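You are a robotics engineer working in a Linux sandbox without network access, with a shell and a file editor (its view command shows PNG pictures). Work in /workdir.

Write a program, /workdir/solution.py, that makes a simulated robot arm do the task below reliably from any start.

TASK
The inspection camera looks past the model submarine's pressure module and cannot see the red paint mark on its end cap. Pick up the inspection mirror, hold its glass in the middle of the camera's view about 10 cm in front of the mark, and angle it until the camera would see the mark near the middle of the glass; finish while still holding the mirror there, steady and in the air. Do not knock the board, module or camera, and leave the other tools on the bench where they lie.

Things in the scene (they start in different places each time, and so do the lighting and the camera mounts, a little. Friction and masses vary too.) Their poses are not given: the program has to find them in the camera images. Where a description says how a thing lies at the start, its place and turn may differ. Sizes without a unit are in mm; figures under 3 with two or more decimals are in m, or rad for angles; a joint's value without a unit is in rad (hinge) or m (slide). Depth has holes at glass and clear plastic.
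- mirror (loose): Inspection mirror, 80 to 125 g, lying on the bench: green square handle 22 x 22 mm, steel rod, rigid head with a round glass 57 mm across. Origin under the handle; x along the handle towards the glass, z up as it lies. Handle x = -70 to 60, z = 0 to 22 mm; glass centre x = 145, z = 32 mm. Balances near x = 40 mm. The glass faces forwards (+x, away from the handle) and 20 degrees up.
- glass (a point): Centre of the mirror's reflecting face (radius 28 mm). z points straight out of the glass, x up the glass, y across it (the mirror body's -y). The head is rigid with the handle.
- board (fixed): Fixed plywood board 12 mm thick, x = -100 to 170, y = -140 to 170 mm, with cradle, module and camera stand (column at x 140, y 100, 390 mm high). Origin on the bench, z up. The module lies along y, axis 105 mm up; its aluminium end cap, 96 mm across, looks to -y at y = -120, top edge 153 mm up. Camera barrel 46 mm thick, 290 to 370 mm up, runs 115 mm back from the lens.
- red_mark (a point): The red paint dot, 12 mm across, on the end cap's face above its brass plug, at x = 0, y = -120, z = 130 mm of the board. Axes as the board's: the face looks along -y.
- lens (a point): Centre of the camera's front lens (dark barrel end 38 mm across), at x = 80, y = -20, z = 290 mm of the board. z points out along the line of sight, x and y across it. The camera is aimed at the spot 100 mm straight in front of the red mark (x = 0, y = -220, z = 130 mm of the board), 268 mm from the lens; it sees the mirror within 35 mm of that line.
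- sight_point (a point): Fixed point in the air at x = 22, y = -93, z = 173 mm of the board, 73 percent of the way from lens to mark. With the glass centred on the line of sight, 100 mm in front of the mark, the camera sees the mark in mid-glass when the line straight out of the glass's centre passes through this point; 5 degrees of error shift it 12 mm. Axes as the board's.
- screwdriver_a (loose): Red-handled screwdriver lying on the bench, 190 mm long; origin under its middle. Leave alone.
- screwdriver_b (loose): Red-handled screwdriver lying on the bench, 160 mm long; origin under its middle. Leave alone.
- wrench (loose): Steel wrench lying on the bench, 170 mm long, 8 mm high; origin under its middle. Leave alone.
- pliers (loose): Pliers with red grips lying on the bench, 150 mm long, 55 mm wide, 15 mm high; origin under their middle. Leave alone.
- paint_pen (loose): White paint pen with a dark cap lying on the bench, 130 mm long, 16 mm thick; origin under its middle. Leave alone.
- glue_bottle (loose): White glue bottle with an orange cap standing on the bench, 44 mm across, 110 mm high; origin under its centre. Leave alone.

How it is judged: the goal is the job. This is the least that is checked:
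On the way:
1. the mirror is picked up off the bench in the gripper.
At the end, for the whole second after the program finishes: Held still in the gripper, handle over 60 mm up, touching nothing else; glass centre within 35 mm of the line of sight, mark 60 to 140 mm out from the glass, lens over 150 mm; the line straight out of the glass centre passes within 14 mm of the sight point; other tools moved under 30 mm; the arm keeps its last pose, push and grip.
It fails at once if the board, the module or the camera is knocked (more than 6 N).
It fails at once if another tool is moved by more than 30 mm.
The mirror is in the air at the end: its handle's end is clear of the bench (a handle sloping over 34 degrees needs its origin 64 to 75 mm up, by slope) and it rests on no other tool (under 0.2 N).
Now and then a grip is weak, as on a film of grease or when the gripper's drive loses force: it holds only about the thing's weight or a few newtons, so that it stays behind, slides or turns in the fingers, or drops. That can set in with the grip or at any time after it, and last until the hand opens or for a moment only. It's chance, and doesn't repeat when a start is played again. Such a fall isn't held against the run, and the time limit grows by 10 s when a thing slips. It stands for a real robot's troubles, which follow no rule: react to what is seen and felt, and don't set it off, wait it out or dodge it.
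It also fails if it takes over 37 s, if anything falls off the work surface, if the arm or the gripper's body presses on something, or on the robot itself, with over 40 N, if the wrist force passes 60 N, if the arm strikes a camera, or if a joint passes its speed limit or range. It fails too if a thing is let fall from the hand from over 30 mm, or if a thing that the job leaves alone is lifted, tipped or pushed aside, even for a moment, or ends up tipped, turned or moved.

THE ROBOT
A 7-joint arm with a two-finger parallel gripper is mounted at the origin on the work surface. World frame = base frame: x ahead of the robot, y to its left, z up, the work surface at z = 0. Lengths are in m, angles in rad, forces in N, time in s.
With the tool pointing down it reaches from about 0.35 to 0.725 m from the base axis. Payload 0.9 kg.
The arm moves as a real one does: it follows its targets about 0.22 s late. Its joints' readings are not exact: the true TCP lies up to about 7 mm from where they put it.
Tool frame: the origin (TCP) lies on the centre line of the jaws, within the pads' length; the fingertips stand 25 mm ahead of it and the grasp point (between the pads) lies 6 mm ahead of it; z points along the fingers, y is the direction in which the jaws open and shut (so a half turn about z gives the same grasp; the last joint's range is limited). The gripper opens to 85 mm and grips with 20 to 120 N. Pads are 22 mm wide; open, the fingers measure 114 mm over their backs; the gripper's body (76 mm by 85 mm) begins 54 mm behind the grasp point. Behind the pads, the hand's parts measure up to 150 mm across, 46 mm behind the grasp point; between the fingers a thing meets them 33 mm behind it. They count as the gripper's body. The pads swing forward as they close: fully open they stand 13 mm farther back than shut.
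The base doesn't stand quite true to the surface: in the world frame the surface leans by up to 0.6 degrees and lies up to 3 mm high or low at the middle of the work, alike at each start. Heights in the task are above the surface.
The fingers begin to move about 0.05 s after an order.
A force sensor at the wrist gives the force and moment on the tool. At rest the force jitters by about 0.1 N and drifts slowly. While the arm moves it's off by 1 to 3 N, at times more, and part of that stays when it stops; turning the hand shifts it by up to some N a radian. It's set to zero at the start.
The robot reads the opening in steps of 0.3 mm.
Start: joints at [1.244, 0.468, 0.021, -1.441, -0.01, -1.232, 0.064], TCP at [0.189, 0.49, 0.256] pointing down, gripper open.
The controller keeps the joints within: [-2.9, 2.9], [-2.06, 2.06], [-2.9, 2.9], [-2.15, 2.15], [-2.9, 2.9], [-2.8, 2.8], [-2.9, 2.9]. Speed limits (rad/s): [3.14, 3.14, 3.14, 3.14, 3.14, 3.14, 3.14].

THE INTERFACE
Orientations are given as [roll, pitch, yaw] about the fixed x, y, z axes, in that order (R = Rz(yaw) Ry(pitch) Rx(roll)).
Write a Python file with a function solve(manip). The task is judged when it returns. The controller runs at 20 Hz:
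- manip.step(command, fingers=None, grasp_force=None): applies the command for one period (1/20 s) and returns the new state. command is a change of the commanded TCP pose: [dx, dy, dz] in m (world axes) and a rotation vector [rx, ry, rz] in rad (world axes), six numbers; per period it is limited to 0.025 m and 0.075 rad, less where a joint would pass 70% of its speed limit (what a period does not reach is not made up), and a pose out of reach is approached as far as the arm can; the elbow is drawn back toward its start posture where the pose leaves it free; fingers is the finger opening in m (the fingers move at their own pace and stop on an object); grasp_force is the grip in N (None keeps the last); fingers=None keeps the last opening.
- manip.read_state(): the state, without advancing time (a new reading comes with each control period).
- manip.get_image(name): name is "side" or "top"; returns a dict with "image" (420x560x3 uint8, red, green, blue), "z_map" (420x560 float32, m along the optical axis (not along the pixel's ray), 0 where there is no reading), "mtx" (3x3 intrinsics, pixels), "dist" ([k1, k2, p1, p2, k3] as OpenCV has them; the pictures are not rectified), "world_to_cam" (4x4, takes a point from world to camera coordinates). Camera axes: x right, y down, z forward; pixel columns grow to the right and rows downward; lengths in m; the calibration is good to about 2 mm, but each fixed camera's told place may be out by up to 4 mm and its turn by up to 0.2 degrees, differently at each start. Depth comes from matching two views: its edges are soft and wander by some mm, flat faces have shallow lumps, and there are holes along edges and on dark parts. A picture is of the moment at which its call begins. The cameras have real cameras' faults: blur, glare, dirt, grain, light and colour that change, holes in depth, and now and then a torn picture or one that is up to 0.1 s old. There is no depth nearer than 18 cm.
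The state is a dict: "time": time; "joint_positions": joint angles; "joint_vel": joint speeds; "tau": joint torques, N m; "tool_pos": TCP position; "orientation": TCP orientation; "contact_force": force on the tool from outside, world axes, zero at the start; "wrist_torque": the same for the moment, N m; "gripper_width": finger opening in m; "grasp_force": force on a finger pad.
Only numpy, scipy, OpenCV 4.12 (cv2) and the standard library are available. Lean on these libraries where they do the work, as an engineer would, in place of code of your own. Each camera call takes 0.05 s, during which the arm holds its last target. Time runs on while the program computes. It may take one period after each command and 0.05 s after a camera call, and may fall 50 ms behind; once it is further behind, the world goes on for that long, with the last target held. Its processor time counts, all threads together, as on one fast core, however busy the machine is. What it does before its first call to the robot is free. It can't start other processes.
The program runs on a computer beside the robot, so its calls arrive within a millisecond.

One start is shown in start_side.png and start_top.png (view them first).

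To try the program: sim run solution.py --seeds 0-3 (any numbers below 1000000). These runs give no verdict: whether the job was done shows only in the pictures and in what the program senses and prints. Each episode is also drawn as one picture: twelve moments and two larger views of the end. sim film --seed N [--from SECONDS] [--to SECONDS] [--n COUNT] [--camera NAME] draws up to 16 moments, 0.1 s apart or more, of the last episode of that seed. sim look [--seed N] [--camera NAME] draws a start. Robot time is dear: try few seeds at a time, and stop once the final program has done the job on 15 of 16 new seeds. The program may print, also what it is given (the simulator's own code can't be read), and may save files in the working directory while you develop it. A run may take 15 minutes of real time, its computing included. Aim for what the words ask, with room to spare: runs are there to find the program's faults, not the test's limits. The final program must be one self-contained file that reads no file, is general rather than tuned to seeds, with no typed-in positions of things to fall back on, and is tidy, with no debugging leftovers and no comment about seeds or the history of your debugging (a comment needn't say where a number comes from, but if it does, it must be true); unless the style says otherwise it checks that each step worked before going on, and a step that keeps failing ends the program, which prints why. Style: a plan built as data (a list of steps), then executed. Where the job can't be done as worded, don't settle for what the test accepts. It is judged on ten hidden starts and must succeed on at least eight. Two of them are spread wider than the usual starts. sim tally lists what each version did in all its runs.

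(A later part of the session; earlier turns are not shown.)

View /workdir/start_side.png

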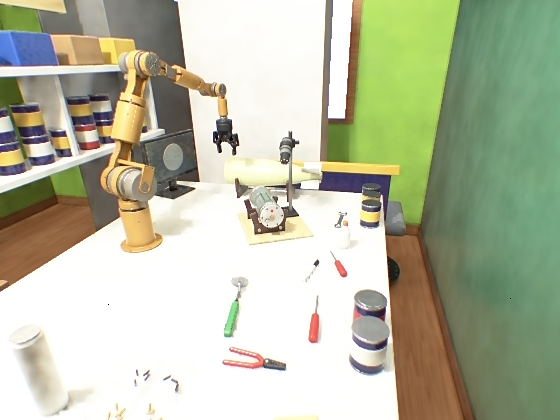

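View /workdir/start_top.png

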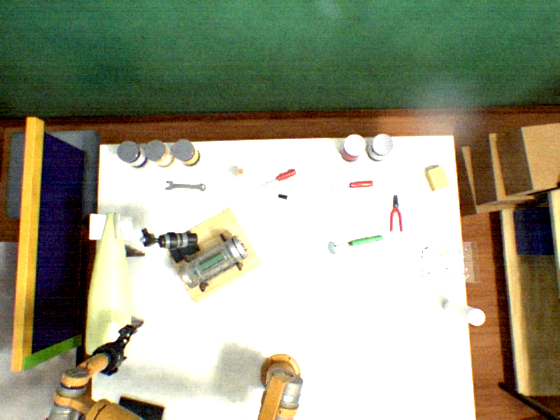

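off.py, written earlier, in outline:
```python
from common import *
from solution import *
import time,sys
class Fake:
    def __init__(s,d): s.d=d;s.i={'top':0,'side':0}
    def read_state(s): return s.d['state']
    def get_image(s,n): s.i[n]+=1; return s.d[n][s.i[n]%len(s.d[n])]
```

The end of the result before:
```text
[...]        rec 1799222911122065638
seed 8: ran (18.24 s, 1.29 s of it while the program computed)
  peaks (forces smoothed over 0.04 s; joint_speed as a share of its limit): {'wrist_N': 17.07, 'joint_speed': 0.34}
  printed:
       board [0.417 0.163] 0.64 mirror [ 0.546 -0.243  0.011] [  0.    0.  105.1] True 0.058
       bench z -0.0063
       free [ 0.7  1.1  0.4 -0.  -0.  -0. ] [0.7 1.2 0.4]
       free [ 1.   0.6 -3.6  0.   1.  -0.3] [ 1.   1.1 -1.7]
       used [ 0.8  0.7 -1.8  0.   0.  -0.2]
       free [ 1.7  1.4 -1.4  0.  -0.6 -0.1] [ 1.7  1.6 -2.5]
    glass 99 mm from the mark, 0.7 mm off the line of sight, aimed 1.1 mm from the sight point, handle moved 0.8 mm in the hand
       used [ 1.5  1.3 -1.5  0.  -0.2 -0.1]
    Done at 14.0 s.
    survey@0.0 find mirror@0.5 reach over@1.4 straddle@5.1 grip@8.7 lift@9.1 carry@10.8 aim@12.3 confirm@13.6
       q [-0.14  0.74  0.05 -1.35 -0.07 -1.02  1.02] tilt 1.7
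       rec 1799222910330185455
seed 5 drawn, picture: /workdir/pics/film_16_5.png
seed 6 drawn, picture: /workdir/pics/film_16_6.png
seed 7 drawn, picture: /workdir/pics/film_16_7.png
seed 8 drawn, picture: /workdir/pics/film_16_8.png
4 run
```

```bash
cd /workdir; cat > an.py <<'E'
from off import *
def recs(last=None):
    for f in sorted(glob.glob('data/dev_*.pkl'))[-(last or 999):]:
        r=pickle.load(open(f,'rb'));n=f[9:-4];r['id']=n
        r['looks']=[pickle.load(open(f'data/look_{n}_{i}.pkl','rb')) for i in range(r['n'])];yield r
def views(j,l): return [View(j.cameras[n],l[n]) for n in('top','side')]
if __name__=='__main__':
  rows=[]
  for r in recs(int(sys.argv[1])):
    j=Job(Fake(r['looks'][0]));j.survey();print(r['id'],j.board[:2,3].round(3))
    for l in r['looks']:
        if l['step'] in('aim','confirm','inspect','lift'):
            j.arm.state=l['state'];j.arm.bench=l['bench'];V=views(j,l)
            E=j.arm.tool@(r['in_hand'] if l['step']=='inspect' else r['gripped'])
            m=locate_held(V,E);print('  ',l['step'],fm(m),((apply(nudge(m),TAIL)-TAIL)*1e3).round(1),[len(measure_handle(v,E@nudge(m),True,.01)[0]) for v in V])
            if l['step']=='inspect':
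                g=inv(j.board)@r['final']@r['in_hand']@nudge(m)@GLASS;print('      miss by side-on fit',(apply(inv(g),SIGHT_POINT)*1e3).round(1))
                row=[]
                for v in V:
                    u,w=v.camera.project(apply(E,[.04,0,0])).astype(int)-[48,35]
                    im=cv2.resize(np.clip(v.rgb[w:w+70,u:u+96,::-1]*220,0,255).astype(np.uint8),None,fx=7,fy=7,interpolation=cv2.INTER_CUBIC)
                    a=np.linspace(0,6.28,40)
                    for pts in(apply(E,handle_outline(apply(inv(E),v.camera.T[:3,3]),False)[0]),apply(E@GLASS,np.c_[0*a,.0295*np.cos(a),.0295*np.sin(a)])):
                        for p in (v.camera.project(pts)-[u,w]+.5)*7: cv2.circle(im,tuple(p.astype(int)),1,(0,0,255),-1)
                    row.append(im)
                rows.append(np.hstack(row))
  cv2.imwrite('pics/zt.png',np.vstack(rows))
E
python3 an.py 4
```

View /workdir/pics/zt.png

```text
1799222906473441675 [0.537 0.139]
   lift [-0.2 -2.3 -1.2  0.   1.3  0.1] [-0.1 -2.5  1.4] [14, 47]
   aim [-2.7 -0.3 -0.4 -0.   2.7 -0.2] [-2.6 -0.   4.7] [26, 47]
   confirm [-2.9 -0.3  1.4 -0.   1.8 -0.2] [-2.9  0.1  4.8] [28, 47]
   inspect [ 4.2 -2.1 -1.7 -0.  -1.   0.2] [ 4.2 -2.5 -3.6] [38, 47]
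      miss by side-on fit [131.9   1.6  -2.6]
1799222910330185455 [0.417 0.163]
   lift [ 0.7  1.1  0.4 -0.  -0.  -0. ] [0.7 1.2 0.4] [18, 47]
   aim [ 1.   0.6 -3.6  0.   1.  -0.3] [ 1.   1.1 -1.7] [24, 47]
   confirm [ 1.7  1.4 -1.4  0.  -0.6 -0.1] [ 1.7  1.6 -2.5] [26, 47]
   inspect [ 5.  -6.  -1.   0.   1.3  0. ] [ 5.  -6.   1.5] [30, 47]
      miss by side-on fit [130.6   5.1   7.3]
1799222911122065638 [0.451 0.298]
   lift [ 1.7  3.8  2.5 -0.  -1.4  0.1] [ 1.7  3.6 -0. ] [9, 47]
   aim [-0.1 -1.3 -0.4 -0.   0.1  0.1] [-0.1 -1.5 -0.3] [39, 47]
   confirm [-0.8 -0.9 -3.6 -0.   1.8  0.1] [-0.7 -1.1 -0.2] [38, 47]
   inspect [ 3.4 -4.4  0.2  0.   1.  -0.3] [ 3.4 -3.9  2. ] [36, 47]
      miss by side-on fit [133.5   5.5   5.8]
1799222923519278559 [0.38  0.229]
   lift [ 1.1  3.4 -3.1 -0.   1.1  0. ] [ 1.2  3.3 -1. ] [24, 47]
   aim [-0.1  3.2 -5.  -0.   1.8  0.2] [-0.1  2.7 -1.6] [37, 47]
   confirm [ 2.4  3.3 -5.9 -0.   2.2  0.1] [ 2.4  3.1 -1.7] [32, 46]
   inspect [ 0.6 -5.8 -0.   0.  -0.7  0.3] [ 0.6 -6.4 -1.3] [29, 47]
      miss by side-on fit [132.8   5.5  -1.6]
```

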